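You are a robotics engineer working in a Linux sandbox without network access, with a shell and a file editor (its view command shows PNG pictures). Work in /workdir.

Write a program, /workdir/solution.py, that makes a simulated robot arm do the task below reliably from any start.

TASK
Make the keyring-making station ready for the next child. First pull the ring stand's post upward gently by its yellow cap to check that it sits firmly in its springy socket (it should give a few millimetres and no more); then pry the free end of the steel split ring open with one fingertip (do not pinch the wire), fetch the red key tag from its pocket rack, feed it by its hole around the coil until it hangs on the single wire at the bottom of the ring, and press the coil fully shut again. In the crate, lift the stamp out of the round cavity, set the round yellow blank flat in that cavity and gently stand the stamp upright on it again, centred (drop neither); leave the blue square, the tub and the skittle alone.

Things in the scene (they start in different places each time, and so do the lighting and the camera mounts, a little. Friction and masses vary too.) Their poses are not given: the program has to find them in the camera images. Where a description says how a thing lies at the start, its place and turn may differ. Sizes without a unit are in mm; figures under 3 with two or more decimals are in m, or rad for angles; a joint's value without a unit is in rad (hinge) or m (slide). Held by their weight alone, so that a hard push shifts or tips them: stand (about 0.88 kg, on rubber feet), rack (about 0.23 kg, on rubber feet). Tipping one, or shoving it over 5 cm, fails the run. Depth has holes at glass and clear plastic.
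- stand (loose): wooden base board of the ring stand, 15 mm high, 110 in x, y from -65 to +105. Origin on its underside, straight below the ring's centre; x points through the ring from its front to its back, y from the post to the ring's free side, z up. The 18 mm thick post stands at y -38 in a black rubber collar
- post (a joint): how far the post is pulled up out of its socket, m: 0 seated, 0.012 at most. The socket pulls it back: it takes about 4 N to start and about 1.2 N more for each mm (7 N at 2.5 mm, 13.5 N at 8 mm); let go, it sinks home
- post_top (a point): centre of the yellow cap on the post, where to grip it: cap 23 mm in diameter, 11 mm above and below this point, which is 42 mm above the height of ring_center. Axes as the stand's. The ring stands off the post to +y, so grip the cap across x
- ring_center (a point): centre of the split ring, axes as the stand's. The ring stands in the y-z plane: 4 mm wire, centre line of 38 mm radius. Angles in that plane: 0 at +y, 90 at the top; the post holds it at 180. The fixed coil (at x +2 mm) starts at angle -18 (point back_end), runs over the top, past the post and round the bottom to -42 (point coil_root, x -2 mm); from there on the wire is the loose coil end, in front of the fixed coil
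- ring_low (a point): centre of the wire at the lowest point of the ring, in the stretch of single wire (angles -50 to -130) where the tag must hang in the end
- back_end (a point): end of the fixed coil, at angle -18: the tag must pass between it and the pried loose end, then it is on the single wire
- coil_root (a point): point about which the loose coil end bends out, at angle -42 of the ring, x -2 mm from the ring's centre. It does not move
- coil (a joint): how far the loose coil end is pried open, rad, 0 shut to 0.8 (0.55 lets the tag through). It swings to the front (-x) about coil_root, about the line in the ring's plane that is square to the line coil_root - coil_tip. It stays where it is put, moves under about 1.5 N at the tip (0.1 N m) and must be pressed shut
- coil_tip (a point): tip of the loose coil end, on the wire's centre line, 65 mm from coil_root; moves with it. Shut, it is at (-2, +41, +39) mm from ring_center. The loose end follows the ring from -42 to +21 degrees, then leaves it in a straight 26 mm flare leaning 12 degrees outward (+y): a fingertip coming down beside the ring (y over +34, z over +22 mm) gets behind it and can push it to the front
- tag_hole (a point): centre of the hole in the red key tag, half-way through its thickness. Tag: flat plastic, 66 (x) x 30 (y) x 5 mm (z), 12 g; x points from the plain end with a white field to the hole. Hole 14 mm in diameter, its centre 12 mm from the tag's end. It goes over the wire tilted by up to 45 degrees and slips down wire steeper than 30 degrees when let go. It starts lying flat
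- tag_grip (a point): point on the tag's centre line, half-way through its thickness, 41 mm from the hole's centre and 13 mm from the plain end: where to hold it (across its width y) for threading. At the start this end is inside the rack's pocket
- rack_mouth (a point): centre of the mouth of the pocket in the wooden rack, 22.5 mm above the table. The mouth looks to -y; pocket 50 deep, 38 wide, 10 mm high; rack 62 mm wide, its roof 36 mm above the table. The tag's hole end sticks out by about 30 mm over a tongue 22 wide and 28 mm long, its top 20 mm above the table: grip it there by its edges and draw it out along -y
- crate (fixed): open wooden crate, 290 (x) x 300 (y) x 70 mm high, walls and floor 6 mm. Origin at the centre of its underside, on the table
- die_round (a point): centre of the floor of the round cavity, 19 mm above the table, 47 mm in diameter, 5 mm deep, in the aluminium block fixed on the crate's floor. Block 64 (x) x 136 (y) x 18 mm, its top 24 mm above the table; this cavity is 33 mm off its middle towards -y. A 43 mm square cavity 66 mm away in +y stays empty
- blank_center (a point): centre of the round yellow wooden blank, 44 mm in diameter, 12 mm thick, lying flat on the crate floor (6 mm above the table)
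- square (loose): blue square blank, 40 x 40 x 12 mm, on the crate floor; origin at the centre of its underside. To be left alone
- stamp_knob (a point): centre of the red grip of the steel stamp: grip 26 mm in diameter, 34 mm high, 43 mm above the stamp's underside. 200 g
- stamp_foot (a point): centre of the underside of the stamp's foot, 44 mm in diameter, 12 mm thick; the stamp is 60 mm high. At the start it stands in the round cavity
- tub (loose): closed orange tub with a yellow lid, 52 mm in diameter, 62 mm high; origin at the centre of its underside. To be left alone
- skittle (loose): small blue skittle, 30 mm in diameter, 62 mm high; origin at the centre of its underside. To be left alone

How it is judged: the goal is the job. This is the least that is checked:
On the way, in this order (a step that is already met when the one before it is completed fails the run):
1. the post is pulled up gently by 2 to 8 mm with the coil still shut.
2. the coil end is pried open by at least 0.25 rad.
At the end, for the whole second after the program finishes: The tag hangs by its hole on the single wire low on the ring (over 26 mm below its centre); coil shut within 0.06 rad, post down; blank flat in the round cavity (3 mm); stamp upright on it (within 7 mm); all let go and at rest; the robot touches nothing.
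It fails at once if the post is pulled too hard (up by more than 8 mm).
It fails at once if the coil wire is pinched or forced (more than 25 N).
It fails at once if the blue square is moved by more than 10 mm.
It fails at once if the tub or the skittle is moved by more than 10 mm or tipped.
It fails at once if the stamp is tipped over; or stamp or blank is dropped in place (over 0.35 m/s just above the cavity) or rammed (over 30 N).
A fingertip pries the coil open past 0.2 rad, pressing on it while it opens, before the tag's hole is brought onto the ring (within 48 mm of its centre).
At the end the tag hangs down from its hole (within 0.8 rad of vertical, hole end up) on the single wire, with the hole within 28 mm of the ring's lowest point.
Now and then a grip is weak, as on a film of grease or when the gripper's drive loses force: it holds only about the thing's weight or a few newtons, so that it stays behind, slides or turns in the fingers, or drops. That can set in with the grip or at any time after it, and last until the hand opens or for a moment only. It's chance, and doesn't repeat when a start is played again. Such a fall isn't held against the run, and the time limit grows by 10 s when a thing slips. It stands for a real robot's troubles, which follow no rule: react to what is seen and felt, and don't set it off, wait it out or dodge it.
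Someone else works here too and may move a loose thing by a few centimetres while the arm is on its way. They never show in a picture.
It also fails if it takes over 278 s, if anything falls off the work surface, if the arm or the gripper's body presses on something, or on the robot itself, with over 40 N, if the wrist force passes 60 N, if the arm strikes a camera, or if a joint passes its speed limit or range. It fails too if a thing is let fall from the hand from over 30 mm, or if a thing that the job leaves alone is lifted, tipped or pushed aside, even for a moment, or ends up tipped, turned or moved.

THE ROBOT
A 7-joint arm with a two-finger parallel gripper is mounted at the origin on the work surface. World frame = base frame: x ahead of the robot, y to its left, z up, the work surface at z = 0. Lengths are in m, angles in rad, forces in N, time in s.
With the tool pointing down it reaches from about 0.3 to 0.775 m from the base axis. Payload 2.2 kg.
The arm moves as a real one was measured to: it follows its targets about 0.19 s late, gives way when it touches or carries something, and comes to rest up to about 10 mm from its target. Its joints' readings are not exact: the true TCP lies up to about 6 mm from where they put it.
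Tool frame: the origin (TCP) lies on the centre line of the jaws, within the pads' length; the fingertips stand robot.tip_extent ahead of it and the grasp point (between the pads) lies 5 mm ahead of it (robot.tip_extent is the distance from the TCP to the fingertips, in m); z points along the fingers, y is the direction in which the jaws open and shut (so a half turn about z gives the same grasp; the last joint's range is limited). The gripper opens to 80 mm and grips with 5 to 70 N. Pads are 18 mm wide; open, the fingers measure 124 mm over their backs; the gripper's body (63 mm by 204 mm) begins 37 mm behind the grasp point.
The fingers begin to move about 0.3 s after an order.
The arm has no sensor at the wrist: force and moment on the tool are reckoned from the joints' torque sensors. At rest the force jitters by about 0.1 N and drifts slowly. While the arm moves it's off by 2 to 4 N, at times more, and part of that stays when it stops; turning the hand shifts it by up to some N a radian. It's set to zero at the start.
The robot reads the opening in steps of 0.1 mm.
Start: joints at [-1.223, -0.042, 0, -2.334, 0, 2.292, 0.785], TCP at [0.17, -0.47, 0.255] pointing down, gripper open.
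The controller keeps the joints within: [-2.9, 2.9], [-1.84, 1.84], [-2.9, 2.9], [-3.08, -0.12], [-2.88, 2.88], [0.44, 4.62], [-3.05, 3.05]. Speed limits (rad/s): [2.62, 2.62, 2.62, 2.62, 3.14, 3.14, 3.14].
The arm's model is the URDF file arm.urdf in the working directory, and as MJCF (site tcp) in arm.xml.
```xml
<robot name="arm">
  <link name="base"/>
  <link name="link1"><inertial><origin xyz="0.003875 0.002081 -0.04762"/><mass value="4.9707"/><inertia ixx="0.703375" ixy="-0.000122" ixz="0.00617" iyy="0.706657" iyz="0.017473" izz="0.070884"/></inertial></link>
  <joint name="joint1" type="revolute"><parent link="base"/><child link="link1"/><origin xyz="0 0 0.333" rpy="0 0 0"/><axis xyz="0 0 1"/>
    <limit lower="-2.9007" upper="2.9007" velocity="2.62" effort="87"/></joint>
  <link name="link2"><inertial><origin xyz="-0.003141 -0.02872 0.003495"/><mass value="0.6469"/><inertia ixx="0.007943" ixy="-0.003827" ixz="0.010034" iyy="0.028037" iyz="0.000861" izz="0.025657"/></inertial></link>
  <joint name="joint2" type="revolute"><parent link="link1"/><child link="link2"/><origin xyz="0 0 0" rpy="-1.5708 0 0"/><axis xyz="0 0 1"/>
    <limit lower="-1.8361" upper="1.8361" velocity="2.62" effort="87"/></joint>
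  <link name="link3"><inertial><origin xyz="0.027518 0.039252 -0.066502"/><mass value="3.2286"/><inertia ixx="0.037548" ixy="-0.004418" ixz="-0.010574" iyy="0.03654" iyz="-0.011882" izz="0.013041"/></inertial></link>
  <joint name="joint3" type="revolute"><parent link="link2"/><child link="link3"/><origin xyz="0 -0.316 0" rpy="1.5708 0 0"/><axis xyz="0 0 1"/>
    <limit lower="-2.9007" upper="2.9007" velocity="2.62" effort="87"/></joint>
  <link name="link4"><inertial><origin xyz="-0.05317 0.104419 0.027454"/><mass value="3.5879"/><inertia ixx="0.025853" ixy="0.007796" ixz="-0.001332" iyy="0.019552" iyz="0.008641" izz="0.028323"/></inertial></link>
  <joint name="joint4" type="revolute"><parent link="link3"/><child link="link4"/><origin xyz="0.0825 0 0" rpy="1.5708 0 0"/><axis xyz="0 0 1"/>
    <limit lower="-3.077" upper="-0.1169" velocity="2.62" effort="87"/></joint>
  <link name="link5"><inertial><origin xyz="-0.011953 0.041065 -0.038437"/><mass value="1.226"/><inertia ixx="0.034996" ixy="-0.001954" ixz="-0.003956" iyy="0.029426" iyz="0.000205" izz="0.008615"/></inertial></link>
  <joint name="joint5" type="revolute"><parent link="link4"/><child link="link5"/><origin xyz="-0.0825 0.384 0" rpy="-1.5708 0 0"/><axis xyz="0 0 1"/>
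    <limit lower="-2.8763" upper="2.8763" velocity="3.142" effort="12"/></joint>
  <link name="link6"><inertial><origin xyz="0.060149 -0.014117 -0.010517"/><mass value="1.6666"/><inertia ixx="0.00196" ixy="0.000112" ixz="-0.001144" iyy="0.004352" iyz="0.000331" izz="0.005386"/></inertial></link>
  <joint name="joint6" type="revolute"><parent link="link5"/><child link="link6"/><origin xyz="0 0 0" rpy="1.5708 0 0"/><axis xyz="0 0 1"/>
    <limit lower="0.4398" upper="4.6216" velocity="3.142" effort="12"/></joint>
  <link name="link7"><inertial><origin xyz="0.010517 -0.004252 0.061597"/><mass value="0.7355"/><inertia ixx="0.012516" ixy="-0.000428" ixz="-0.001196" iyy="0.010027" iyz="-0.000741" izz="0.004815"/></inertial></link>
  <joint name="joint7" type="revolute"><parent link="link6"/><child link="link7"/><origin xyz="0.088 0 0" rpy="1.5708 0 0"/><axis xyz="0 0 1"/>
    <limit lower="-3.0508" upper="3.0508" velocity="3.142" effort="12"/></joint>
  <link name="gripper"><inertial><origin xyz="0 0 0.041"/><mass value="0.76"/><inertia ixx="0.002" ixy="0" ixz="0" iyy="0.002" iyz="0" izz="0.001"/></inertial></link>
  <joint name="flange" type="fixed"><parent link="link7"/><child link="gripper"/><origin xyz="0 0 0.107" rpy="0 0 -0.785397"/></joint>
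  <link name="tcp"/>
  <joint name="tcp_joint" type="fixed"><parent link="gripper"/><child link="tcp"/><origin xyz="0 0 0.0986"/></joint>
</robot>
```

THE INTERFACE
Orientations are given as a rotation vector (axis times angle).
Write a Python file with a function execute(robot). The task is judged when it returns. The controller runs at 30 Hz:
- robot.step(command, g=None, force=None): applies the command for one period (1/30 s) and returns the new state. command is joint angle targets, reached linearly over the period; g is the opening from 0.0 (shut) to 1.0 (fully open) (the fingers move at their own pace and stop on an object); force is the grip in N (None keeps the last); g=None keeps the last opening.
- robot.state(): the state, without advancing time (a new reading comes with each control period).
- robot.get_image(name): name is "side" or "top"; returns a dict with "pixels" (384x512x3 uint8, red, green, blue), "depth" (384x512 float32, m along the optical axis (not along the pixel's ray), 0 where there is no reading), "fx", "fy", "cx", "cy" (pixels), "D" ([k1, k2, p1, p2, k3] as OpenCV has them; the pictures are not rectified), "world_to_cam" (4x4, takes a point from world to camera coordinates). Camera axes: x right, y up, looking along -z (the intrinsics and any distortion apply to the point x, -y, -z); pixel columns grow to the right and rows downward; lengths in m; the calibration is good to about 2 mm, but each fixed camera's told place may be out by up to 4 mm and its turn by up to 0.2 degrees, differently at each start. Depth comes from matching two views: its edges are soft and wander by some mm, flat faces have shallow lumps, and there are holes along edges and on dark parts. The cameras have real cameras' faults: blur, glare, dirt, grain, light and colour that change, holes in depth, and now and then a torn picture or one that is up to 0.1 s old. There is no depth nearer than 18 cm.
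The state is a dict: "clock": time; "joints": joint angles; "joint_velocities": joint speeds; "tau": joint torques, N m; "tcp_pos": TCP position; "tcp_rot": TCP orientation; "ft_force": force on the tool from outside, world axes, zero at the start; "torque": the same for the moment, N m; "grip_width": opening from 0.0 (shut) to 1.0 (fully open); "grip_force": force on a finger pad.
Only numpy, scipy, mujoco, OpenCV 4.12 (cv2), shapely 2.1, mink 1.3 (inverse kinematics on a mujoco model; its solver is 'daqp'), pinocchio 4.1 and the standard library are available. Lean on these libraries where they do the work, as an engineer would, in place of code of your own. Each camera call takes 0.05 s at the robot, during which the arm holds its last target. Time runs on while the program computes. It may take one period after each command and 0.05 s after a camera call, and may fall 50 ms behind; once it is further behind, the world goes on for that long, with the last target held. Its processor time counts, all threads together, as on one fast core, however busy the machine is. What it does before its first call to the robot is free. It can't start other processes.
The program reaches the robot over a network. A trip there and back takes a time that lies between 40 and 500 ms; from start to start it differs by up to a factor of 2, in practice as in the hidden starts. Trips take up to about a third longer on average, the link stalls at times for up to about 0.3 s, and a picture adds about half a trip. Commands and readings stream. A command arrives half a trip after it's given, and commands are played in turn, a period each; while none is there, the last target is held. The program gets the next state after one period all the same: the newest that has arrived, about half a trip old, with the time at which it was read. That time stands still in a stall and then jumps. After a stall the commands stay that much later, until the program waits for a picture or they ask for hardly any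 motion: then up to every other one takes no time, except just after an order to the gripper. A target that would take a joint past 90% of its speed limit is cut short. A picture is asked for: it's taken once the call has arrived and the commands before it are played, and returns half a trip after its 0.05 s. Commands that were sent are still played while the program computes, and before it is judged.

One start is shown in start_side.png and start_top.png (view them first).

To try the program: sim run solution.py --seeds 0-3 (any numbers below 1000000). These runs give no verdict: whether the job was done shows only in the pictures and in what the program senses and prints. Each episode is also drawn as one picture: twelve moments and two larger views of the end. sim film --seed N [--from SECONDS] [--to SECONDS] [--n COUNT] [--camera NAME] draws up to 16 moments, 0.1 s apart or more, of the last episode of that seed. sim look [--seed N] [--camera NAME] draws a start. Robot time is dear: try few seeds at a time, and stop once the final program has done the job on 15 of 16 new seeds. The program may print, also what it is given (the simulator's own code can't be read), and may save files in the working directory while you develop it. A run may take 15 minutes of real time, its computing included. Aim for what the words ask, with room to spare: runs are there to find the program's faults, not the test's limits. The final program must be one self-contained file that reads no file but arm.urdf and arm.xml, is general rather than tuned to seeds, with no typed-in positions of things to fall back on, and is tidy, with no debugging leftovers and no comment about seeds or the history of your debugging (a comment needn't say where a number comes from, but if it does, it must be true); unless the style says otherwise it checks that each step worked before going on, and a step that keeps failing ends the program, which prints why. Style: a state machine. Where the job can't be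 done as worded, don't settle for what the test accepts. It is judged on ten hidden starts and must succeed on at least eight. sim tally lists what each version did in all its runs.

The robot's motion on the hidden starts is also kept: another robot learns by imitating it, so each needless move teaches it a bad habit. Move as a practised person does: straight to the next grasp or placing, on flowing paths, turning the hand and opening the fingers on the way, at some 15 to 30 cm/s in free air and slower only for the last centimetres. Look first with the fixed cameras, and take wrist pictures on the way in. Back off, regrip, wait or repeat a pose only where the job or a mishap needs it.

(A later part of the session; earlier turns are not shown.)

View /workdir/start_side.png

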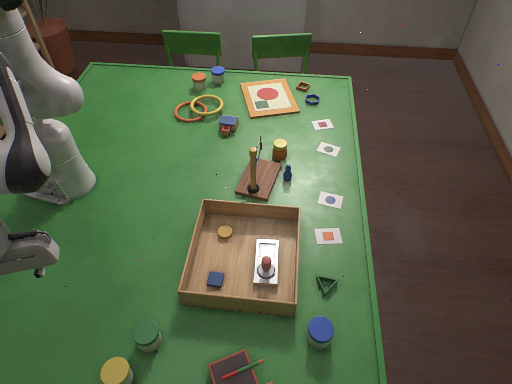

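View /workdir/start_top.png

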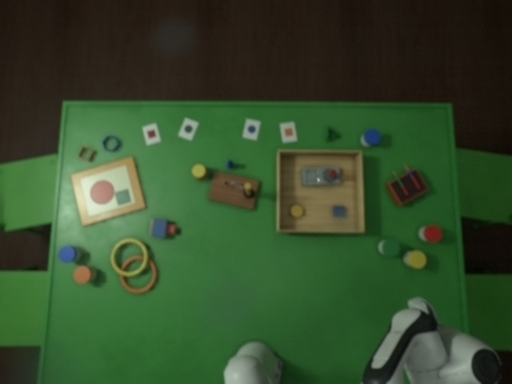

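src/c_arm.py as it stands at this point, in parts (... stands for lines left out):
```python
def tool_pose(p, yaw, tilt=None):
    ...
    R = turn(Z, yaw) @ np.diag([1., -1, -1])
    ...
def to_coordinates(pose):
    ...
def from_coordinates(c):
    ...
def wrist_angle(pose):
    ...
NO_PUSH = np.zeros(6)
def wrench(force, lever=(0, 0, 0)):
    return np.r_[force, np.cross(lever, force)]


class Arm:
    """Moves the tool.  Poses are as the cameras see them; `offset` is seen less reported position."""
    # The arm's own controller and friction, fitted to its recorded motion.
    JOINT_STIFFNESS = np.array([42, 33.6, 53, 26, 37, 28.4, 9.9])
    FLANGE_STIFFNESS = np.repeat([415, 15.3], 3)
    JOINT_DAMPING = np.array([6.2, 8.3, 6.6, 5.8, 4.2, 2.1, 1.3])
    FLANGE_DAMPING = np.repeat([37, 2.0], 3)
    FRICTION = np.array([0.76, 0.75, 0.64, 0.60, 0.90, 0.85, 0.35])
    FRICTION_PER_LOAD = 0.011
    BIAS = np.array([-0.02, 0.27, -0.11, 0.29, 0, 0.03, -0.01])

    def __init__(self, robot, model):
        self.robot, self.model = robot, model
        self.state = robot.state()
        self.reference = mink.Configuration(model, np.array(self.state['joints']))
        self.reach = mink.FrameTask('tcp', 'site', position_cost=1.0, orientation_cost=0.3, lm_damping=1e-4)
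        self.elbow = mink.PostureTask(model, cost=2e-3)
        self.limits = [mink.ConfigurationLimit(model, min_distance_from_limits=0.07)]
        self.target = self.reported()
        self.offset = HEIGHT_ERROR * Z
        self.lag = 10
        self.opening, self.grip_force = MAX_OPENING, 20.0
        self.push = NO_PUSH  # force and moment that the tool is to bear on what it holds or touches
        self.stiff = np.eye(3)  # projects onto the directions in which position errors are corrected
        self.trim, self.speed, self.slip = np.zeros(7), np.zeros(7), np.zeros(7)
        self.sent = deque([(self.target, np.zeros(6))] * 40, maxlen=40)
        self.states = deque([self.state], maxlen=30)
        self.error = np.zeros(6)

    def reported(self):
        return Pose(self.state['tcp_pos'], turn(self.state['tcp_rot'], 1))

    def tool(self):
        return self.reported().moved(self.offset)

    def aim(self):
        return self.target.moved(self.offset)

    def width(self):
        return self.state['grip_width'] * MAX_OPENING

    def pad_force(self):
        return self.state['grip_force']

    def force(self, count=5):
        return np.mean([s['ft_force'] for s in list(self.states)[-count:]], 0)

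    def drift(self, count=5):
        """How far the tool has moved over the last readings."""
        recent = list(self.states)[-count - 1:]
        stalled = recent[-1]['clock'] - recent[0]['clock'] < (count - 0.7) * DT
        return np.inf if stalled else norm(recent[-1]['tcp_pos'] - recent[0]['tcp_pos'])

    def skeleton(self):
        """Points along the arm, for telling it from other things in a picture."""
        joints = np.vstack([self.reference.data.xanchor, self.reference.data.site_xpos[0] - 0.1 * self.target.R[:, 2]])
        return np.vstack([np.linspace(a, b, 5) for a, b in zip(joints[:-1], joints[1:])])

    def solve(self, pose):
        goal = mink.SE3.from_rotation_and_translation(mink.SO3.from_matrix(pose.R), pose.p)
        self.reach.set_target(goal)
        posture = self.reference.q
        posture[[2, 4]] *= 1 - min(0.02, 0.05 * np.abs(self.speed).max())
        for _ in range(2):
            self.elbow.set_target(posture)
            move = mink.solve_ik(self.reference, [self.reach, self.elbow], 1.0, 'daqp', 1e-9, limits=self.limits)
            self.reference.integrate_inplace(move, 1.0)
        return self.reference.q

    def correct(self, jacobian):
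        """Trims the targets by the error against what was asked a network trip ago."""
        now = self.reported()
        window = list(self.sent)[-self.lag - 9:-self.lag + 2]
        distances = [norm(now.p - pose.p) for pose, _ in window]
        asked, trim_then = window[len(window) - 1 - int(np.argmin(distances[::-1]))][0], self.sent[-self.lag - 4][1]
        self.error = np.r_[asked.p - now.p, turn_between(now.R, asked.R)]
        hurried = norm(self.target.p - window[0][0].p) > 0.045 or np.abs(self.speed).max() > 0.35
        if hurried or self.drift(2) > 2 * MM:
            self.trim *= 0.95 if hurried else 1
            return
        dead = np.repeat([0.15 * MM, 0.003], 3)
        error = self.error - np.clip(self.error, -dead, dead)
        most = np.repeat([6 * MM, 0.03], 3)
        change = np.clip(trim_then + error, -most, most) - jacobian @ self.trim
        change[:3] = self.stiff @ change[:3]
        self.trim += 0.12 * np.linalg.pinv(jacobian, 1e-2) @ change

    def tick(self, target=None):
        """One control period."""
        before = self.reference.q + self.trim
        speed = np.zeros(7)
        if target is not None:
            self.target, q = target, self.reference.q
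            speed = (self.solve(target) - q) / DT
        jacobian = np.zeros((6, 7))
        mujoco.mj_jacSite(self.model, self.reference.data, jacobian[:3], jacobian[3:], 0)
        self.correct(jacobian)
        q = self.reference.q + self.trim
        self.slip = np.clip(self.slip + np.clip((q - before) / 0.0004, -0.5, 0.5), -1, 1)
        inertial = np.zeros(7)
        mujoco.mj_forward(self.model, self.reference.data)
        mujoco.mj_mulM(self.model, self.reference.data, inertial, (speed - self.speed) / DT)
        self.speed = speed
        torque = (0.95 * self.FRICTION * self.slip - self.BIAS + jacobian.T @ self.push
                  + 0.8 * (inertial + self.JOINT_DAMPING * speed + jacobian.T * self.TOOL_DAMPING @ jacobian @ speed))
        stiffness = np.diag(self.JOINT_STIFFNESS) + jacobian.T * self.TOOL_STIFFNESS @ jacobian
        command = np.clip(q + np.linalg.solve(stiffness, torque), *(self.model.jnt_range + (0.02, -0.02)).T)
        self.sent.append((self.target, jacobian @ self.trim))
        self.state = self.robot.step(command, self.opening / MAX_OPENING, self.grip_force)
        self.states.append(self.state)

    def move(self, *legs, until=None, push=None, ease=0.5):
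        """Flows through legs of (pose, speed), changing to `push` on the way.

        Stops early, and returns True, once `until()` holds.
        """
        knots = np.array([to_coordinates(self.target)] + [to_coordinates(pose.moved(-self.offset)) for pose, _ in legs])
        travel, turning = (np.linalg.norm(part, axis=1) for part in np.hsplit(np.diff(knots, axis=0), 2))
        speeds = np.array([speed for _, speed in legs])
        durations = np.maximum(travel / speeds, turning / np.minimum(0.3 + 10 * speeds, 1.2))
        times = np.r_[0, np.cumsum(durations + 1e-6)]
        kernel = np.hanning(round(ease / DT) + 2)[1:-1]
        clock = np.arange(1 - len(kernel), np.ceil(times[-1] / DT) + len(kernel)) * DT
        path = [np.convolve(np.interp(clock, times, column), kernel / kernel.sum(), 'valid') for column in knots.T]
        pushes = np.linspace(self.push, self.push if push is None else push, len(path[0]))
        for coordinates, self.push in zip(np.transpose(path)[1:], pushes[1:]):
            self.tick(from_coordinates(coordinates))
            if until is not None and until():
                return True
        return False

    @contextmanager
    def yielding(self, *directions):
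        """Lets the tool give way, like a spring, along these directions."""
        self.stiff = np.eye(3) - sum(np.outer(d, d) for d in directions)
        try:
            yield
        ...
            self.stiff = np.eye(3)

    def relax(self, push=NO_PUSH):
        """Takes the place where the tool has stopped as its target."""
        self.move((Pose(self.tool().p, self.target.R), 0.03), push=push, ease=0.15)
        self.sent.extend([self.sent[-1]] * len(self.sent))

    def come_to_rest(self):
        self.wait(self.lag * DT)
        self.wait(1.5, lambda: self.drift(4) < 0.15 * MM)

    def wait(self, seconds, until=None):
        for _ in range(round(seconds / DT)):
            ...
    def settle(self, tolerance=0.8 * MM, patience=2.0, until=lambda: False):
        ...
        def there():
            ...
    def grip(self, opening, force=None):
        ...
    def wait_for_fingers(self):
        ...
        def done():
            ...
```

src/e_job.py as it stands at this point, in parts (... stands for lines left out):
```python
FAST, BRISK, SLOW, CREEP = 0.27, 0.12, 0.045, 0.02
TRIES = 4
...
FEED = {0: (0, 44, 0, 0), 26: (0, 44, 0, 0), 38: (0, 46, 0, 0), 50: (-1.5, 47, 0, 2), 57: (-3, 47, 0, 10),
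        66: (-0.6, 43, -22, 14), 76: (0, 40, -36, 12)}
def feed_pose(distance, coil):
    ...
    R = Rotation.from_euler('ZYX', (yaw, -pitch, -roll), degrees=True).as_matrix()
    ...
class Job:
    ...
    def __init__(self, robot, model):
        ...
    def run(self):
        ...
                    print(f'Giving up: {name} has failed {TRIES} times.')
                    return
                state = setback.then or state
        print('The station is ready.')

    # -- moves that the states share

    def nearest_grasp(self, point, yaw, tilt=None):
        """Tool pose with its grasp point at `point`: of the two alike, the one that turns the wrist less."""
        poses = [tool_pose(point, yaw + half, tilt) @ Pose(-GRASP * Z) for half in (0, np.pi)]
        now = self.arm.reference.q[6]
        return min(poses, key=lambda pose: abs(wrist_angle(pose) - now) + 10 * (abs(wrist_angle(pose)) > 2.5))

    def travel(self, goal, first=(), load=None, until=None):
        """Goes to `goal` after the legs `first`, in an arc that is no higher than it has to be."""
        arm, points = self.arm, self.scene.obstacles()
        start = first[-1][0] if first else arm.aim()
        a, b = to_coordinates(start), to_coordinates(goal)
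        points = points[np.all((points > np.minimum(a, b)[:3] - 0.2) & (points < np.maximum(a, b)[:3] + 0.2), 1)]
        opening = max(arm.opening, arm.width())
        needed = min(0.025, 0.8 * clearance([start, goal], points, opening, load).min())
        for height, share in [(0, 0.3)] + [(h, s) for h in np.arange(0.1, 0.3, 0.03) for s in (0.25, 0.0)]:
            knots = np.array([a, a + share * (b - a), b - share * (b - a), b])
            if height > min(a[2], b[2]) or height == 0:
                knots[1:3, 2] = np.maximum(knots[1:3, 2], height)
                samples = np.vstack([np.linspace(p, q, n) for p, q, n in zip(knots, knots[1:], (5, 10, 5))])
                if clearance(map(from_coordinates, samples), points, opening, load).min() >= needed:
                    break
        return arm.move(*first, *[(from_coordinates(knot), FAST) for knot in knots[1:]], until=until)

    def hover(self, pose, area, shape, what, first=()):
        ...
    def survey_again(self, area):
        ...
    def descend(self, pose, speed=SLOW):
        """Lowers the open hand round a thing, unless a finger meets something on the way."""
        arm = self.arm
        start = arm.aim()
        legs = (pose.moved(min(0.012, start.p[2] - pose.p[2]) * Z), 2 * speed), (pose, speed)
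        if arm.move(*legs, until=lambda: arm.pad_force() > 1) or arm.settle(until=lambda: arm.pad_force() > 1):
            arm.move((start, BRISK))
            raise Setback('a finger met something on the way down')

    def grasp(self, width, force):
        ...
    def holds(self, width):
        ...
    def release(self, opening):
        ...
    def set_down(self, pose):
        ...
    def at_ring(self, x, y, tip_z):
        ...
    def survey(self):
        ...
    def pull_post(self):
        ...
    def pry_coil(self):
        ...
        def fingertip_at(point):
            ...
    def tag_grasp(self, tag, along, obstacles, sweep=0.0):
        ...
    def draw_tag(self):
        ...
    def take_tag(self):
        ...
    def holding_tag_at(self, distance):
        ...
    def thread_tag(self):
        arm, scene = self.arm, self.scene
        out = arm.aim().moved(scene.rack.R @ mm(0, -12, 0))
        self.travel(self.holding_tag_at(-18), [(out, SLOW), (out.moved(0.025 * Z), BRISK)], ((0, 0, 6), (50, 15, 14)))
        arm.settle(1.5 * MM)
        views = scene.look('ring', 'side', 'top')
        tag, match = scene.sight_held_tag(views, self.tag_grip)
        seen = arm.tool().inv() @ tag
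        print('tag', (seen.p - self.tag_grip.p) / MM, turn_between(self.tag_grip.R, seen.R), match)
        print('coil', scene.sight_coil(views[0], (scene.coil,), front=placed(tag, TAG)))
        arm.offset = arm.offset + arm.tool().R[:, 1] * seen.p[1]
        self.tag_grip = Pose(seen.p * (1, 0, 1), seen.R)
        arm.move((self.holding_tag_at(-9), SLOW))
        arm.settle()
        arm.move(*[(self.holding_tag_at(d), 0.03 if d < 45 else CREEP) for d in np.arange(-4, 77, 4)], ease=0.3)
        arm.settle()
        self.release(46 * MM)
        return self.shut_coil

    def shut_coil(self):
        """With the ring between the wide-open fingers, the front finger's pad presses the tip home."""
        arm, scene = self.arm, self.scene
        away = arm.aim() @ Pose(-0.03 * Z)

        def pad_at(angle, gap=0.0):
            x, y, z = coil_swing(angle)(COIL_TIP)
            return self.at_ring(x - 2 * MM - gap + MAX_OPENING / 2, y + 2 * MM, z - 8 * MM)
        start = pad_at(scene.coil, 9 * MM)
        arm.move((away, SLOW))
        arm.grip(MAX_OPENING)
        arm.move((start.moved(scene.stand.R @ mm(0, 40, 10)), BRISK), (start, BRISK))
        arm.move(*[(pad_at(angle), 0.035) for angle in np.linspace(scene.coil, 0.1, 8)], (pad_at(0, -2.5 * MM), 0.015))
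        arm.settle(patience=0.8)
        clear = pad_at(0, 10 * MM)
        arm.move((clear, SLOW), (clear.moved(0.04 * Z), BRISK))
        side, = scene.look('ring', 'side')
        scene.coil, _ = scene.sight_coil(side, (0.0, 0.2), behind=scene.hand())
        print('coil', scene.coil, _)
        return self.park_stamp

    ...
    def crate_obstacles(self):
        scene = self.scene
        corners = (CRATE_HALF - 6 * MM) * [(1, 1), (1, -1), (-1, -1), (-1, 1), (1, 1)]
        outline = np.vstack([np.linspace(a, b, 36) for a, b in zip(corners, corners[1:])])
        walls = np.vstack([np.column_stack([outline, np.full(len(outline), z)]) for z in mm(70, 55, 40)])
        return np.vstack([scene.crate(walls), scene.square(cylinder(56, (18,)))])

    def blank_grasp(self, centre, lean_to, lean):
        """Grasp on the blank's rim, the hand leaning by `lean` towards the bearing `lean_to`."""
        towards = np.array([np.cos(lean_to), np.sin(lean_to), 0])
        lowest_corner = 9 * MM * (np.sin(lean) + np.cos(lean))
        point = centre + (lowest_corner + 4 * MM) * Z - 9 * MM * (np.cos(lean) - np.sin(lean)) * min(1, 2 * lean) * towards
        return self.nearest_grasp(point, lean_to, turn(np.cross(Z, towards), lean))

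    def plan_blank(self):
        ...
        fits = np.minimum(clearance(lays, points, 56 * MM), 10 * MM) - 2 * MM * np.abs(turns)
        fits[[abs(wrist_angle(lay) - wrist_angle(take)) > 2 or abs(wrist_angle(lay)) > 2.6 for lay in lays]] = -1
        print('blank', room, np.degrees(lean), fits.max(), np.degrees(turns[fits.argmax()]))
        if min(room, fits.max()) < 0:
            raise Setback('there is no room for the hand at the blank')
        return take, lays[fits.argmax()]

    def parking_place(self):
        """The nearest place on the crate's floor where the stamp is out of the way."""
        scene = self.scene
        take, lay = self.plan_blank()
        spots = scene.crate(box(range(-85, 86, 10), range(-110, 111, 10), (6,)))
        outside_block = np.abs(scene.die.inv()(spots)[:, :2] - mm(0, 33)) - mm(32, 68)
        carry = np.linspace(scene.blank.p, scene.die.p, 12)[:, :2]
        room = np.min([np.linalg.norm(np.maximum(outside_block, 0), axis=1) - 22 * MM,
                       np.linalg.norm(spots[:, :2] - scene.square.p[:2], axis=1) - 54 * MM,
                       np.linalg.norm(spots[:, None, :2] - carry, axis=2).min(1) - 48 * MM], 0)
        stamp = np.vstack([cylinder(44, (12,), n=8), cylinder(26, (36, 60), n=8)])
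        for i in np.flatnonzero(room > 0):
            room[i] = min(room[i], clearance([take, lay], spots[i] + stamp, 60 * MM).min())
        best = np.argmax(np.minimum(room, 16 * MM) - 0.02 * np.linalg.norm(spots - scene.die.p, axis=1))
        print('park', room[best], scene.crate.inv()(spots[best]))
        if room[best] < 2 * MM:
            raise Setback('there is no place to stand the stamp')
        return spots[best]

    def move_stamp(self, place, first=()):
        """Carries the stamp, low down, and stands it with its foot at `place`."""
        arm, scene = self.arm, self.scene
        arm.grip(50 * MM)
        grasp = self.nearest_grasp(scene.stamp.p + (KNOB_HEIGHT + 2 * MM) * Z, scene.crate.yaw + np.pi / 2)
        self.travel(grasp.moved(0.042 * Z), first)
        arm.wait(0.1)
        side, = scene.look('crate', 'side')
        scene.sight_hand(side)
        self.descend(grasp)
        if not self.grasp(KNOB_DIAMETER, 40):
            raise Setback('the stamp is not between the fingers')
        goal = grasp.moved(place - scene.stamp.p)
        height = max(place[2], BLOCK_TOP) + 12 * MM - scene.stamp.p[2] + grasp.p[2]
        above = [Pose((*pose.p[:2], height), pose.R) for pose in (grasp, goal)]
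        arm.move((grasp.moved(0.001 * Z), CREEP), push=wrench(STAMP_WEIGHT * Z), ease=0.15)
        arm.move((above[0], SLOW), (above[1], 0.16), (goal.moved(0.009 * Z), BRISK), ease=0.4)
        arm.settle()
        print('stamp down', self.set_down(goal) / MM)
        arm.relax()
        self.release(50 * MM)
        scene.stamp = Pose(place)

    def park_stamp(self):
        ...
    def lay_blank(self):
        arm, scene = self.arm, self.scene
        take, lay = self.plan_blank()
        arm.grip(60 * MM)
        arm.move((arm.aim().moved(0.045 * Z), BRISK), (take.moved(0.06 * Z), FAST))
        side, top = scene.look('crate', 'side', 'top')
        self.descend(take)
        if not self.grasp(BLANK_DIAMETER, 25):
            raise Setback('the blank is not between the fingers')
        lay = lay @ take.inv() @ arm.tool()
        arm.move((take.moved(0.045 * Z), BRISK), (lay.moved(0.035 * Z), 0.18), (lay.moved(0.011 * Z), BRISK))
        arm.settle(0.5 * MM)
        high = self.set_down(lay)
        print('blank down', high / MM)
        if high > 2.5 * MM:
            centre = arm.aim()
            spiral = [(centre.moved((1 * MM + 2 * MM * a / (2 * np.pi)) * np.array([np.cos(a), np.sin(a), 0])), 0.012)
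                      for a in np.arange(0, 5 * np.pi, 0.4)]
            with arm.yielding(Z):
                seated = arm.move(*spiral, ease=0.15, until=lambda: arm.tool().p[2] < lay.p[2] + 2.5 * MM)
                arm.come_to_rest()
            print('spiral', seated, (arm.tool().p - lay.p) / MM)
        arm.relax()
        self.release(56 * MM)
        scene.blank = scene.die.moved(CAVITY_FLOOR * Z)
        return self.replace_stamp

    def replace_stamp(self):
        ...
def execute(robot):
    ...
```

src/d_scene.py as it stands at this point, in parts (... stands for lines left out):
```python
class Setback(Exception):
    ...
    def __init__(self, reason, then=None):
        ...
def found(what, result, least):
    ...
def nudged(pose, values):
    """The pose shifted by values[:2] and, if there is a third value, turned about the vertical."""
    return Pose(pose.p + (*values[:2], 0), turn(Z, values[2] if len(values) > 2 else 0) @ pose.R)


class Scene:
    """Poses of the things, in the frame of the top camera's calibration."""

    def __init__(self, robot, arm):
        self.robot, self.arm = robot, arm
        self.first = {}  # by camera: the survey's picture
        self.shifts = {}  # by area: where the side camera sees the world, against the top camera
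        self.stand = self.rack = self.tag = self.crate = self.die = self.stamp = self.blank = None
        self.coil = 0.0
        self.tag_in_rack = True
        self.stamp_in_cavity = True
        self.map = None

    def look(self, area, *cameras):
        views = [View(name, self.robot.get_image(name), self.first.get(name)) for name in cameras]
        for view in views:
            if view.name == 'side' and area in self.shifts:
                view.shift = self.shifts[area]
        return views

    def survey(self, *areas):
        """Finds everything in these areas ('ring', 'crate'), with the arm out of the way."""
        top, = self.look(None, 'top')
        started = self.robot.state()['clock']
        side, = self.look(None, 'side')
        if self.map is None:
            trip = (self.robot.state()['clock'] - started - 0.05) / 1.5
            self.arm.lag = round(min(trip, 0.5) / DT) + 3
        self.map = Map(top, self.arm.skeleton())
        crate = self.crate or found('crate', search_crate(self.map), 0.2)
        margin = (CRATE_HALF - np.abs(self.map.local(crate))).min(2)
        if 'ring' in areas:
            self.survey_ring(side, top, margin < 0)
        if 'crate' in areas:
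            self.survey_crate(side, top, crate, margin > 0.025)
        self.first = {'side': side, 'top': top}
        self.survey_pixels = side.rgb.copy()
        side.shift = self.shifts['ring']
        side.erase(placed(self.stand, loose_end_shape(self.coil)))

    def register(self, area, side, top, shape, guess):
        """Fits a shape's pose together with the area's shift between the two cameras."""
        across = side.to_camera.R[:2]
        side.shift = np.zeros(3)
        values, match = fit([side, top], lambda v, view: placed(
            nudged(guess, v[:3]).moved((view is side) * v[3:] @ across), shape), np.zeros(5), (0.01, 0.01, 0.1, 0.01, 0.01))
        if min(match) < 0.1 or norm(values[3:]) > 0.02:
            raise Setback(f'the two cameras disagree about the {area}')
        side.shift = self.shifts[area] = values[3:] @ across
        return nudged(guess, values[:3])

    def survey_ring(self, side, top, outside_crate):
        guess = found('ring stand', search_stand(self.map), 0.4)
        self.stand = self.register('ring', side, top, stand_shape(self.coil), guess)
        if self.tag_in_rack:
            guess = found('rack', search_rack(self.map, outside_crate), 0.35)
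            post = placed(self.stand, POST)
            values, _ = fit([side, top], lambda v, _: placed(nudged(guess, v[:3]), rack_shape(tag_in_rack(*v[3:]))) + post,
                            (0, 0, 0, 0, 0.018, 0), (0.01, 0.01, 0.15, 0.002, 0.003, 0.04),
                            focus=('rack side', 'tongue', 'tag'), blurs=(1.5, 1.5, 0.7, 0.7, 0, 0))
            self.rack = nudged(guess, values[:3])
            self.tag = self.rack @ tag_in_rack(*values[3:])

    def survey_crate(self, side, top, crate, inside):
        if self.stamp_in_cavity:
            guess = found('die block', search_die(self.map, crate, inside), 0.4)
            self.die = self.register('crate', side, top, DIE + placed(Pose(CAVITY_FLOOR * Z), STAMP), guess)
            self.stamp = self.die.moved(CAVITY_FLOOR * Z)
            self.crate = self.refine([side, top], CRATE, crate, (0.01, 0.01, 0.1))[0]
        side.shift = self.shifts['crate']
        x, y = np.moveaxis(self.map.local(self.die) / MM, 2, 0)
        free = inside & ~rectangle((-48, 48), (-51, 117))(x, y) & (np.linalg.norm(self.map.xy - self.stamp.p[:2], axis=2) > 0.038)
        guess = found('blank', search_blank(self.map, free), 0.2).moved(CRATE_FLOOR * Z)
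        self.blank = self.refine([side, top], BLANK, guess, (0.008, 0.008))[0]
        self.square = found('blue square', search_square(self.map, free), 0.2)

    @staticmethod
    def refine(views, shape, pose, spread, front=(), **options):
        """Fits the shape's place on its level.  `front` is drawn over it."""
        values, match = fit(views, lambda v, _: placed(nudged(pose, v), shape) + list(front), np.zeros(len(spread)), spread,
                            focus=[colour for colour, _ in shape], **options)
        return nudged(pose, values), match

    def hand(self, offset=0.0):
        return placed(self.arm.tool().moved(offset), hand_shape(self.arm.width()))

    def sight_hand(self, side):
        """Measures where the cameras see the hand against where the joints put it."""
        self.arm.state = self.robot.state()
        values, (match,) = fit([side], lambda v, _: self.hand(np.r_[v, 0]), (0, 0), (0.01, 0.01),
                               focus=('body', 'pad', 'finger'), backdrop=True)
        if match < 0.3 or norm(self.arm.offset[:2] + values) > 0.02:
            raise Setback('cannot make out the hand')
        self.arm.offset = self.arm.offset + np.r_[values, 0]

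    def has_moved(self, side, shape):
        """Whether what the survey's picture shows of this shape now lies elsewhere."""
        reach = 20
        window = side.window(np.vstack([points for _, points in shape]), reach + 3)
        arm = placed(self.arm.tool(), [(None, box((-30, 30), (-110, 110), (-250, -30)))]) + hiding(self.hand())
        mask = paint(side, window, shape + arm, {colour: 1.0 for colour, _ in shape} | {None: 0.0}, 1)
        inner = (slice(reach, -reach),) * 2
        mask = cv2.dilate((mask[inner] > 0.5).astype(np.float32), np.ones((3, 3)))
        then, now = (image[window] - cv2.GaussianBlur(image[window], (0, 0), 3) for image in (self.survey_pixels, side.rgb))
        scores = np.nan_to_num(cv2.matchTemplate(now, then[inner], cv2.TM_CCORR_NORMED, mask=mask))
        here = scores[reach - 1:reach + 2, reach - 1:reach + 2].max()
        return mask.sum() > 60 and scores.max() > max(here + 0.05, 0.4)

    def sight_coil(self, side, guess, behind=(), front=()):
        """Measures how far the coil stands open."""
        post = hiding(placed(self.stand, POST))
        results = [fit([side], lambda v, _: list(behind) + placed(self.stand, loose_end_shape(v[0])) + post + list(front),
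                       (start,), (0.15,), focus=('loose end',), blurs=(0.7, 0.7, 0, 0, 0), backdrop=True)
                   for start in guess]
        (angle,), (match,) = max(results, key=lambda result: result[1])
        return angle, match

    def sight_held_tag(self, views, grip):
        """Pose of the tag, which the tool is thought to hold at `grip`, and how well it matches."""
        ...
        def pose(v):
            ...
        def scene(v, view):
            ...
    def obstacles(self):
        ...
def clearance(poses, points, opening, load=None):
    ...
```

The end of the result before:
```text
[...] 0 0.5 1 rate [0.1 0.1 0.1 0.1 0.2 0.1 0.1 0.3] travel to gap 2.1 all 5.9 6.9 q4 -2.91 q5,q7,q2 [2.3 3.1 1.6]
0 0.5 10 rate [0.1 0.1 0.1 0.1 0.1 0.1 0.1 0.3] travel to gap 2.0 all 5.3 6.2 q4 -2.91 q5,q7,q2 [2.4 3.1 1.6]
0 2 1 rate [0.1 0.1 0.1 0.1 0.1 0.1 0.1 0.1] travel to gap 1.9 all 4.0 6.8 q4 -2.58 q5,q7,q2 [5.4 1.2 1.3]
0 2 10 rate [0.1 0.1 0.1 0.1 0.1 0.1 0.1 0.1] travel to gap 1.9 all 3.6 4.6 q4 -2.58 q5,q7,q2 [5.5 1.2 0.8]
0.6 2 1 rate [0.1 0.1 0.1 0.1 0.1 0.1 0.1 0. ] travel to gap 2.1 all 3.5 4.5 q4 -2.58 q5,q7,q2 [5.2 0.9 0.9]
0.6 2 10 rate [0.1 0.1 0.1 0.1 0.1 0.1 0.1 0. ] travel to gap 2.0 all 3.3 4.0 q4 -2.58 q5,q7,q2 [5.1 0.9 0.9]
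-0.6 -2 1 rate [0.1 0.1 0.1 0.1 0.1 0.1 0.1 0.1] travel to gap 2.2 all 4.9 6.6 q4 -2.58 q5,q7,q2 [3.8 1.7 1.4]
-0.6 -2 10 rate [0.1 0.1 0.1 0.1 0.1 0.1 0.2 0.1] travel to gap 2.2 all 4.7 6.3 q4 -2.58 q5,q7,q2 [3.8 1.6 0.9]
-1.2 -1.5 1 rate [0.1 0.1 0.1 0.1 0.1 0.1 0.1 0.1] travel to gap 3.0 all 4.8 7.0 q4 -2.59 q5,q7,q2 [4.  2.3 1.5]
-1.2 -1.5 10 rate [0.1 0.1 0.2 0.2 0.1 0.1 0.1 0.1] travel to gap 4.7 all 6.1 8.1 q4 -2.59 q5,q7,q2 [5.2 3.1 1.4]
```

```bash
cd /workdir; python - <<'E'
s=open('src/c_arm.py').read()
a=s.index("    def solve(self"); b=s.index("    def correct(")
s=s[:a]+'''    def solve(self, configuration, pose, posture):
        """One step of inverse kinematics, staying near the joint angles `posture`."""
        self.reach.set_target(mink.SE3.from_rotation_and_translation(mink.SO3.from_matrix(pose.R), pose.p))
        self.posture.set_target(posture)
        step = mink.solve_ik(configuration, [self.reach, self.posture], 1.0, 'daqp', 1e-9, limits=self.limits)
        configuration.integrate_inplace(step / max(1, np.abs(step).max() / 0.4), 1.0)

    def joints_for(self, pose, elbow):
        """Joint angles for a pose, with the third joint at `elbow` and the wrist unflipped."""
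        seed = [np.arctan2(pose.p[1], pose.p[0]) - elbow, 0.5, elbow, -2.4, 0, 2.8, np.clip(wrist_angle(pose), -2.8, 2.8)]
        configuration = mink.Configuration(self.model, np.array(seed))
        for _ in range(25):
            self.solve(configuration, pose, np.where(np.arange(7) == 2, elbow, configuration.q))
        return configuration.q

'''+s[b:]
s=s.replace("position_cost=1.0, orientation_cost=0.3, lm_damping=1e-4","position_cost=3.0, orientation_cost=0.3")
s=s.replace("self.elbow = mink.PostureTask(model, cost=2e-3)","self.posture = mink.PostureTask(model, cost=0.02)")
s=s.replace("def tick(self, target=None):","def tick(self, target=None, posture=None):")
s=s.replace("""            speed = (self.solve(target) - q) / DT
""","""            for _ in range(2):
                self.solve(self.reference, target, q if posture is None else posture)
            speed = (self.reference.q - q) / DT
""")
a=s.index("    def move(self"); b=s.index("    @contextmanager")
s=s[:a]+'''    def move(self, *legs, until=None, push=None, elbow=None, ease=0.5):
        """Flows through legs of (pose, speed), changing to `push` and to `elbow` on the way.

        Stops early, and returns True, once `until()` holds.
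        """
        poses = [self.target] + [pose.moved(-self.offset) for pose, _ in legs]
        knots = np.array([to_coordinates(pose) for pose in poses])
        travel, turning = (np.linalg.norm(part, axis=1) for part in np.hsplit(np.diff(knots, axis=0), 2))
        speeds = np.array([speed for _, speed in legs])
        durations = np.maximum(travel / speeds, turning / np.minimum(0.25 + 5 * speeds, 1.2)) + 1e-6
        progress = np.r_[0, np.cumsum(turning + travel + 1e-9)]
        progress /= progress[-1]
        start = self.reference.q
        if elbow is not None:
            change = self.joints_for(poses[-1], elbow) - start
            durations = np.maximum(durations, np.diff(progress) * np.abs(change).max() / 1.1)
        times = np.r_[0, np.cumsum(durations)]
        kernel = np.hanning(round(ease / DT) + 2)[1:-1]
        clock = np.arange(1 - len(kernel), np.ceil(times[-1] / DT) + len(kernel)) * DT
        path = np.transpose([np.convolve(np.interp(clock, times, column), kernel / kernel.sum(), 'valid')
                             for column in (*knots.T, progress)])
        pushes = np.linspace(self.push, self.push if push is None else push, len(path))
        for point, self.push in zip(path[1:], pushes[1:]):
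            self.tick(from_coordinates(point), None if elbow is None else start + point[6] * change)
            if until is not None and until():
                return True
        return False

'''+s[b:]
s=s.replace('''    def come_to_rest''','''    def held_back(self, distance):
        """Whether something keeps the tool this far from its path."""
        return norm(self.error[:3]) > distance

    def come_to_rest''')
open('src/c_arm.py','w').write(s)

s=open('src/e_job.py').read()
s=s.replace("def travel(self, goal, first=(), load=None, until=None):","def travel(self, goal, first=(), last=(), load=None, elbow=0.0):")
s=s.replace('"""Goes to `goal` after the legs `first`, in an arc','"""Goes to `goal`, between the legs `first` and `last`, in an arc')
s=s.replace("return arm.move(*first, *[(from_coordinates(knot), FAST) for knot in knots[1:]], until=until)","arm.move(*first, *[(from_coordinates(knot), FAST) for knot in knots[1:]], *last, elbow=elbow)")
s=s.replace("(out.moved(0.025 * Z), BRISK)], ((0, 0, 6), (50, 15, 14)))","(out.moved(0.025 * Z), BRISK)], load=((0, 0, 6), (50, 15, 14)), elbow=ELBOW_OUT)")
s=s.replace("TRIES = 4\n","TRIES = 4\nELBOW_OUT = -1.3  # keeps the wrist bent while the hand leans back towards the arm\n")
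s=s.replace("(start, BRISK))\n        arm.move(*[(pad_at","(start, BRISK), elbow=0.0)\n        arm.move(*[(pad_at")
a=s.index("    def blank_grasp"); b=s.index("    def parking_place")
s=s[:a]+'''    @staticmethod
    def blank_grasp(foot, bearing, lean):
        """Grasp on the rim of a blank that lies at `foot`, with the hand leaning towards `bearing`."""
        towards = np.array([np.cos(bearing), np.sin(bearing), 0])
        corner = 9 * MM * np.array([(np.cos(lean) - np.sin(lean)) * min(1, 2 * lean), np.cos(lean) + np.sin(lean)])
        point = foot - corner[0] * towards + (corner[1] + 4 * MM) * Z  # the pads' lowest corners are 4 mm up the rim
        return tool_pose(point, bearing, turn(np.cross(Z, towards), lean)) @ Pose(-GRASP * Z)

    def plan_blank(self):
        """Tool poses for taking the blank and for laying it in the cavity.

        The hand is too long to stand upright this low between the crate's walls, so it leans.
        """
        scene, points = self.scene, self.crate_obstacles()
        if not scene.stamp_in_cavity:
            points = np.vstack([points, scene.stamp(cylinder(30, (20, 40, 60), n=8))])
        block = scene.die(box(np.linspace(-32, 32, 5), np.linspace(-35, 101, 9), (24,)))
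        inward, cavity = scene.crate.p - scene.blank.p, scene.die(CAVITY_FLOOR * Z)
        take_bearings = np.arctan2(inward[1], inward[0]) + degrees_range(-40, 41, 4)
        lay_bearings = np.arctan2(cavity[1], cavity[0]) + degrees_range(-75, 76, 5)
        plans = []
        for lean in np.radians([12, 24, 30, 34, 38, 42, 46]):
            takes = [self.blank_grasp(scene.blank.p, bearing, lean) for bearing in take_bearings]
            take_room = clearance(takes, np.vstack([points, block]), 60 * MM)
            i = take_room.argmax()
            lays = [self.blank_grasp(cavity, bearing, lean) for bearing in lay_bearings]
            lay_room = clearance(lays, points, 56 * MM)
            j = np.argmax(np.minimum(lay_room, 10 * MM) - 2 * MM * np.abs(lay_bearings - take_bearings[i]))
            plans.append((min(take_room[i], lay_room[j]), takes[i], lays[j]))
            if plans[-1][0] > 6 * MM:
                break
        room, *poses = max(plans, key=lambda plan: plan[0])
        print('blank', room, np.degrees(lean), take_room[i], lay_room[j])
        if room < 0:
            raise Setback('there is no room for the hand at the blank')
        return self.nearer_way_round(*poses)

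'''+s[b:]
a=s.index("    def nearest_grasp"); b=s.index("    def travel")
s=s[:a]+'''    def nearer_way_round(self, *poses):
        """The poses as they are, or all with the hand half turned, whichever turns the wrist less."""
        def turning(option):
            angles = [self.arm.reference.q[6]] + [wrist_angle(pose) for pose in option]
            return np.abs(np.diff(angles)).sum() + 10 * (np.abs(angles[1:]).max() > 2.4)
        return min(poses, [pose @ Pose(R=turn(Z, np.pi)) for pose in poses], key=turning)

'''+s[b:]
s=s.replace("grasp = self.nearest_grasp(scene.stamp.p + (KNOB_HEIGHT + 2 * MM) * Z, scene.crate.yaw + np.pi / 2)","grasp = tool_pose(scene.stamp.p + (KNOB_HEIGHT + 7 * MM) * Z, scene.crate.yaw + np.pi / 2)")
a=s.index("        lay = lay @ take.inv()"); b=s.index("        arm.relax()\n        self.release(56")
s=s[:a]+'''        lay = lay @ take.inv() @ arm.tool()
        cavity = scene.die(CAVITY_FLOOR * Z)
        back = lay.R[:, 2] * (1, 1, 0) / norm(lay.R[:2, 2])  # away from the side to which the hand leans

        def tilted(angle, along, up):
            R = turn(np.cross(Z, back), angle)
            return Pose(cavity - R @ cavity + (along * back + up * Z) * MM, R) @ lay
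        # Edge first: the low edge dips into the cavity, is slid home against its wall, and the rest follows.
        arm.move((take.moved(0.045 * Z), BRISK), (tilted(0.2, -5, 35), 0.18), (tilted(0.2, -5, 14), BRISK))
        with arm.yielding(Z):
            arm.move((tilted(0.2, -5, 3), CREEP), (tilted(0.2, -1, 3), CREEP), ease=0.3)
        with arm.yielding(X, Y, Z):
            arm.move((tilted(0.2, 6, 3), CREEP), (tilted(0, 4, -3), 0.01), (tilted(0, 0, -3), CREEP), ease=0.3)
            arm.come_to_rest()
        print('blank down', (arm.tool().p - lay.p) / MM)
'''+s[b:]
s=s.replace("(take.moved(0.06 * Z), FAST))","(take.moved(0.06 * Z), FAST), elbow=0.0)")
open('src/e_job.py','w').write(s)
E
python dev/tf.py 0 6 1 v | grep -v -E "^(coil|park|stamp|tag|The st)"; python dev/tf.py 6 18 2
```

```text
== 0 OK t=78 {'post': 3.31, 'coil': 0.78, 'tilt': 0.47, 'q7': 1.12, 'qv': 1.39, 'q4': 2.64, 'q3': 1.23, 'q5': 0.72, 'q6': 3.46} tag [ -2.85   1.56 -42.72] coil -0.000 moved [-0.15 -2.49]
   {'fL-ring': 60.3, 'fR-ring': 62.3, 'coil-fL': 2.1, 'ring-tag': 0.4, 'coil-fR': 4.1, 'blank-die': 10.7, 'blank-stamp': 10.6}
The post gives 4.0 mm at about 8 N.
blank 0.0033548295 46.0 0.008118426 -0.0027214033
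blank 0.0033548295 46.0 0.008118426 -0.0027214033
blank down [-1.76 -0.26  0.69]
== 1 OK t=86 {'post': 3.29, 'coil': 0.79, 'tilt': 0.72, 'q7': 1.17, 'qv': 4.51, 'q4': 2.54, 'q3': 1.21, 'q5': 0.71, 'q6': 3.57} tag [ -2.75   0.9  -42.56] coil -0.001 moved [ 2.62 -1.35]
   {'fR-ring': 62.7, 'fL-ring': 61.1, 'coil-fL': 1.9, 'ring-tag': 0.3, 'coil-fR': 3.7, 'blank-die': 30.0, 'blank-stamp': 11.2}
The post gives 3.7 mm at about 8 N.
blank 0.008224425 38.0 0.008224425 0.010329545
blank 0.008224425 38.0 0.008224425 0.010329545
blank down [-23.14  13.48   1.85]
== 2 OK t=81 {'post': 2.73, 'coil': 0.76, 'tilt': 1.43, 'q7': 1.2, 'qv': 1.19, 'q4': 2.65, 'q3': 1.21, 'q5': 0.31, 'q6': 3.52} tag [ -1.81   1.38 -42.84] coil -0.000 moved [-0.84 -1.6 ]
   {'fR-ring': 62.7, 'fL-ring': 60.2, 'coil-fL': 2.1, 'ring-tag': 0.4, 'coil-fR': 3.6, 'blank-die': 11.6, 'blank-stamp': 11.5}
The post gives 4.7 mm at about 8 N.
blank 0.0067717363 38.0 0.0069421884 0.0067717363
blank 0.0067717363 38.0 0.0069421884 0.0067717363
blank down [-1.84 -0.05  0.33]
== 3 OK t=83 {'post': 2.36, 'coil': 0.75, 'tilt': 0.75, 'q7': 1.16, 'qv': 1.46, 'q4': 2.6, 'q3': 1.27, 'q5': 0.75, 'q6': 3.95} tag [ -1.61   2.73 -42.68] coil -0.001 moved [-1.53 -0.4 ]
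   {'fR-ring': 62.3, 'fL-ring': 60.5, 'coil-fL': 2.1, 'ring-tag': 3.4, 'coil-fR': 3.5, 'blank-die': 9.4, 'blank-stamp': 9.3}
The post gives 6.0 mm at about 8 N.
blank 0.00798707 34.0 0.00798707 0.010109059
blank 0.00798707 34.0 0.00798707 0.010109059
blank down [-2.01  0.78  0.68]
== 4 FAIL ['blank', 'stamp'] t=82 {'post': 3.38, 'coil': 0.78, 'tilt': 0.15, 'q7': 1.38, 'qv': 3.08, 'q4': 2.82, 'q3': 1.29, 'q5': 0.43, 'q6': 3.99} tag [ -0.81   0.6  -42.72] coil -0.001 moved [-0.06 -0.74]
   {'fR-ring': 62.7, 'fL-ring': 60.9, 'coil-fL': 1.9, 'ring-tag': 0.5, 'coil-fR': 4.1, 'blank-die': 20.1}
The post gives 3.8 mm at about 8 N.
blank 0.007328973 29.999999999999996 0.007328973 0.01303135
blank 0.007328973 29.999999999999996 0.007328973 0.01303135
blank down [-13.69   5.55   0.92]
72 s, replace_stamp: a finger met something on the way down
75 s, replace_stamp: a finger met something on the way down
78 s, replace_stamp: a finger met something on the way down
81 s, replace_stamp: a finger met something on the way down
Giving up: replace_stamp has failed 4 times.
== 5 OK t=83 {'post': 3.31, 'coil': 0.8, 'tilt': 0.33, 'q7': 1.31, 'qv': 1.24, 'q4': 2.59, 'q3': 1.23, 'q5': 0.52, 'q6': 3.62} tag [  1.06  -1.14 -42.41] coil -0.000 moved [ 0.82 -2.26]
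   {'fR-ring': 62.3, 'fL-ring': 60.4, 'coil-fL': 3.9, 'ring-tag': 0.3, 'coil-fR': 2.7, 'blank-die': 11.8, 'blank-stamp': 11.7}
The post gives 3.7 mm at about 8 N.
blank 0.008891644 42.0 0.008891644 0.01208236
blank 0.008891644 42.0 0.008891644 0.01208236
blank down [ 0.18 -0.47  0.45]
== 6 OK t=79 {'post': 3.12, 'coil': 0.78, 'tilt': 0.26, 'q7': 1.12, 'qv': 1.42, 'q4': 2.65, 'q3': 1.23, 'q5': 0.71, 'q6': 3.45} tag [ -4.16  -0.06 -42.32] coil -0.000 moved [-2.4  -1.55]
   {'fL-ring': 61.7, 'fR-ring': 61.2, 'coil-fL': 2.0, 'ring-tag': 0.4, 'coil-fR': 3.8, 'blank-die': 11.3, 'blank-stamp': 11.2}
== 7 FAIL ['blank', 'stamp'] t=81 {'post': 3.17, 'coil': 0.78, 'tilt': 2.52, 'q7': 1.18, 'qv': 4.44, 'q4': 2.54, 'q3': 1.21, 'q5': 0.7, 'q6': 3.58} tag [ -1.63   1.51 -42.72] coil -0.000 moved [-1.81  0.25]
   {'fL-ring': 60.7, 'fR-ring': 60.7, 'coil-fL': 1.9, 'coil-tag': 1.2, 'ring-tag': 3.1, 'coil-fR': 4.4, 'blank-die': 46.6, 'blank-stamp': 7.0}
The post gives 3.6 mm at about 8 N.
coil 0.7864687218093211 1
tag [-1.36  0.69  2.21] [ 0.   -0.   -0.01] [1, 1]
coil (np.float64(0.7731058615579973), 1)
coil -0.04007813128577442 1
blank 0.0069326083 38.0 0.0069326083 0.012928639
park 0.020477903539442323 [0.01 0.11 0.01]
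stamp down 0.24834789036563137
blank 0.0069326083 38.0 0.0069326083 0.012928639
blank down [-6.45  2.63 10.78]
stamp down 5.599848769112834
The station is ready.
== 8 OK t=88 {'post': 2.87, 'coil': 0.77, 'tilt': 1.34, 'q7': 1.2, 'qv': 1.18, 'q4': 2.65, 'q3': 1.21, 'q5': 0.3, 'q6': 3.52} tag [ -2.68   2.57 -42.63] coil -0.001 moved [-0.22 -0.59]
   {'fR-ring': 63.2, 'fL-ring': 60.2, 'coil-fL': 2.1, 'ring-tag': 4.3, 'coil-fR': 4.2, 'blank-die': 11.7, 'blank-stamp': 11.5}
== 9 OK t=82 {'post': 3.29, 'coil': 0.76, 'tilt': 0.84, 'q7': 1.14, 'qv': 1.47, 'q4': 2.6, 'q3': 1.27, 'q5': 0.75, 'q6': 3.94} tag [ -0.41   0.16 -42.62] coil -0.000 moved [-1.68 -0.86]
   {'fL-ring': 61.5, 'fR-ring': 60.9, 'coil-fL': 2.0, 'coil-tag': 6.5, 'ring-tag': 4.9, 'coil-fR': 5.2, 'blank-die': 10.5, 'blank-stamp': 10.3}
== 10 FAIL ['tag', 'coil', 'blank', 'stamp'] t=91 {'post': 3.88, 'coil': 0.8, 'tilt': 5.72, 'q7': 1.38, 'qv': 3.48, 'q4': 2.83, 'q3': 1.29, 'q5': 0.43, 'q6': 3.96} tag [   3.84   -2.82 -117.4 ] coil 0.205 moved [11.42  6.18]
   {'fR-ring': 63.9, 'fL-ring': 60.2, 'coil-fL': 2.0, 'coil-tag': 28.2, 'coil-fR': 2.8, 'blank-die': 53.2, 'blank-stamp': 16.3}
The post gives 3.9 mm at about 8 N.
coil 0.8018834932799627 1
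tag [ 6.61 -7.48  0.36] [ 0.11 -0.   -0.01] [1, 1]
coil (np.float64(0.8071111094805814), 1)
coil 0.21597481328061463 1
blank 0.0070251646 29.999999999999996 0.0070251646 0.01430616
park 0.01745324843687228 [ 0.01 -0.09  0.01]
stamp down 0.21652289113563428
blank 0.0070251646 29.999999999999996 0.0070251646 0.01430616
blank down [-18.81   4.94  10.62]
76 s, replace_stamp: a finger met something on the way down
79 s, replace_stamp: a finger met something on the way down
stamp down 5.255675777520868
The station is ready.
== 11 OK t=79 {'post': 2.44, 'coil': 0.71, 'tilt': 0.9, 'q7': 1.31, 'qv': 1.23, 'q4': 2.59, 'q3': 1.22, 'q5': 0.52, 'q6': 3.61} tag [ -2.89  -1.55 -42.5 ] coil -0.001 moved [-0.69 -0.82]
   {'fR-ring': 62.6, 'fL-ring': 60.1, 'coil-fL': 2.4, 'coil-tag': 6.4, 'ring-tag': 3.6, 'coil-fR': 3.5, 'blank-die': 11.1, 'blank-stamp': 11.0}
== 12 OK t=83 {'post': 2.71, 'coil': 0.79, 'tilt': 3.09, 'q7': 1.12, 'qv': 1.36, 'q4': 2.64, 'q3': 1.22, 'q5': 0.72, 'q6': 3.46} tag [ -2.81   0.72 -42.59] coil -0.001 moved [-1.85 -2.51]
   {'fL-ring': 61.3, 'fR-ring': 61.4, 'coil-fL': 2.1, 'ring-tag': 2.4, 'coil-fR': 3.8, 'blank-die': 11.1, 'blank-stamp': 10.9}
== 13 OK t=81 {'post': 3.15, 'coil': 0.8, 'tilt': 6.05, 'q7': 1.17, 'qv': 3.94, 'q4': 2.54, 'q3': 1.2, 'q5': 0.72, 'q6': 3.54} tag [ -1.12   3.69 -42.58] coil -0.000 moved [1.07 0.06]
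   {'fR-ring': 62.2, 'fL-ring': 61.0, 'coil-fL': 2.6, 'coil-tag': 29.4, 'ring-tag': 7.7, 'coil-gripper': 1.6, 'coil-fR': 3.8, 'blank-die': 49.2, 'blank-stamp': 9.7}
== 14 OK t=90 {'post': 3.44, 'coil': 0.8, 'tilt': 3.62, 'q7': 1.2, 'qv': 1.2, 'q4': 2.65, 'q3': 1.21, 'q5': 0.29, 'q6': 3.5} tag [ -3.38  -0.84 -42.75] coil -0.000 moved [ 0.93 -2.97]
   {'fR-ring': 62.6, 'fL-ring': 60.5, 'coil-fL': 2.0, 'coil-tag': 21.7, 'ring-tag': 16.6, 'coil-fR': 3.5, 'blank-die': 9.6, 'blank-stamp': 9.4}
== 15 OK t=75 {'post': 3.32, 'coil': 0.75, 'tilt': 1.66, 'q7': 1.15, 'qv': 1.47, 'q4': 2.6, 'q3': 1.27, 'q5': 0.75, 'q6': 3.96} tag [ -0.59   0.95 -42.72] coil -0.000 moved [-2.58 -1.54]
   {'fL-ring': 61.2, 'fR-ring': 60.7, 'coil-fL': 1.9, 'ring-tag': 5.3, 'coil-fR': 3.8, 'blank-die': 10.5, 'blank-stamp': 10.3}
== 16 FAIL ['stamp'] t=85 {'post': 3.35, 'coil': 0.78, 'tilt': 1.0, 'q7': 1.38, 'qv': 4.33, 'q4': 2.82, 'q3': 1.28, 'q5': 0.42, 'q6': 3.99} tag [ -0.61   0.64 -42.68] coil -0.000 moved [ 3.92 -1.41]
   {'fR-ring': 62.7, 'fL-ring': 60.8, 'coil-fL': 2.0, 'ring-tag': 0.8, 'coil-fR': 2.5, 'blank-die': 29.6, 'gripper-stamp': 88.6}
The post gives 3.7 mm at about 8 N.
coil 0.7881206125423921 1
tag [0.59 0.38 1.88] [ 0.11  0.   -0.01] [1, 1]
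coil (np.float64(0.7732294901113119), 1)
coil 0.0014957220816250248 1
blank 0.007028943 29.999999999999996 0.007028943 0.012445149
park 0.016029499111390545 [ 0.01 -0.09  0.01]
stamp down 0.1228503819997312
blank 0.007028943 29.999999999999996 0.007028943 0.012445149
blank down [-19.4    7.26   1.61]
75 s, replace_stamp: a finger met something on the way down
78 s, replace_stamp: a finger met something on the way down
81 s, replace_stamp: a finger met something on the way down
84 s, replace_stamp: a finger met something on the way down
Giving up: replace_stamp has failed 4 times.
== 17 OK t=81 {'post': 3.38, 'coil': 0.78, 'tilt': 0.3, 'q7': 1.31, 'qv': 1.22, 'q4': 2.59, 'q3': 1.23, 'q5': 0.53, 'q6': 3.62} tag [ -4.11   0.97 -42.38] coil -0.000 moved [ 0.1  -0.75]
   {'fR-ring': 60.9, 'fL-ring': 61.4, 'coil-fL': 1.8, 'fR-rack': 1.6, 'ring-tag': 0.6, 'coil-fR': 4.1, 'blank-die': 11.7, 'blank-stamp': 11.6}
```

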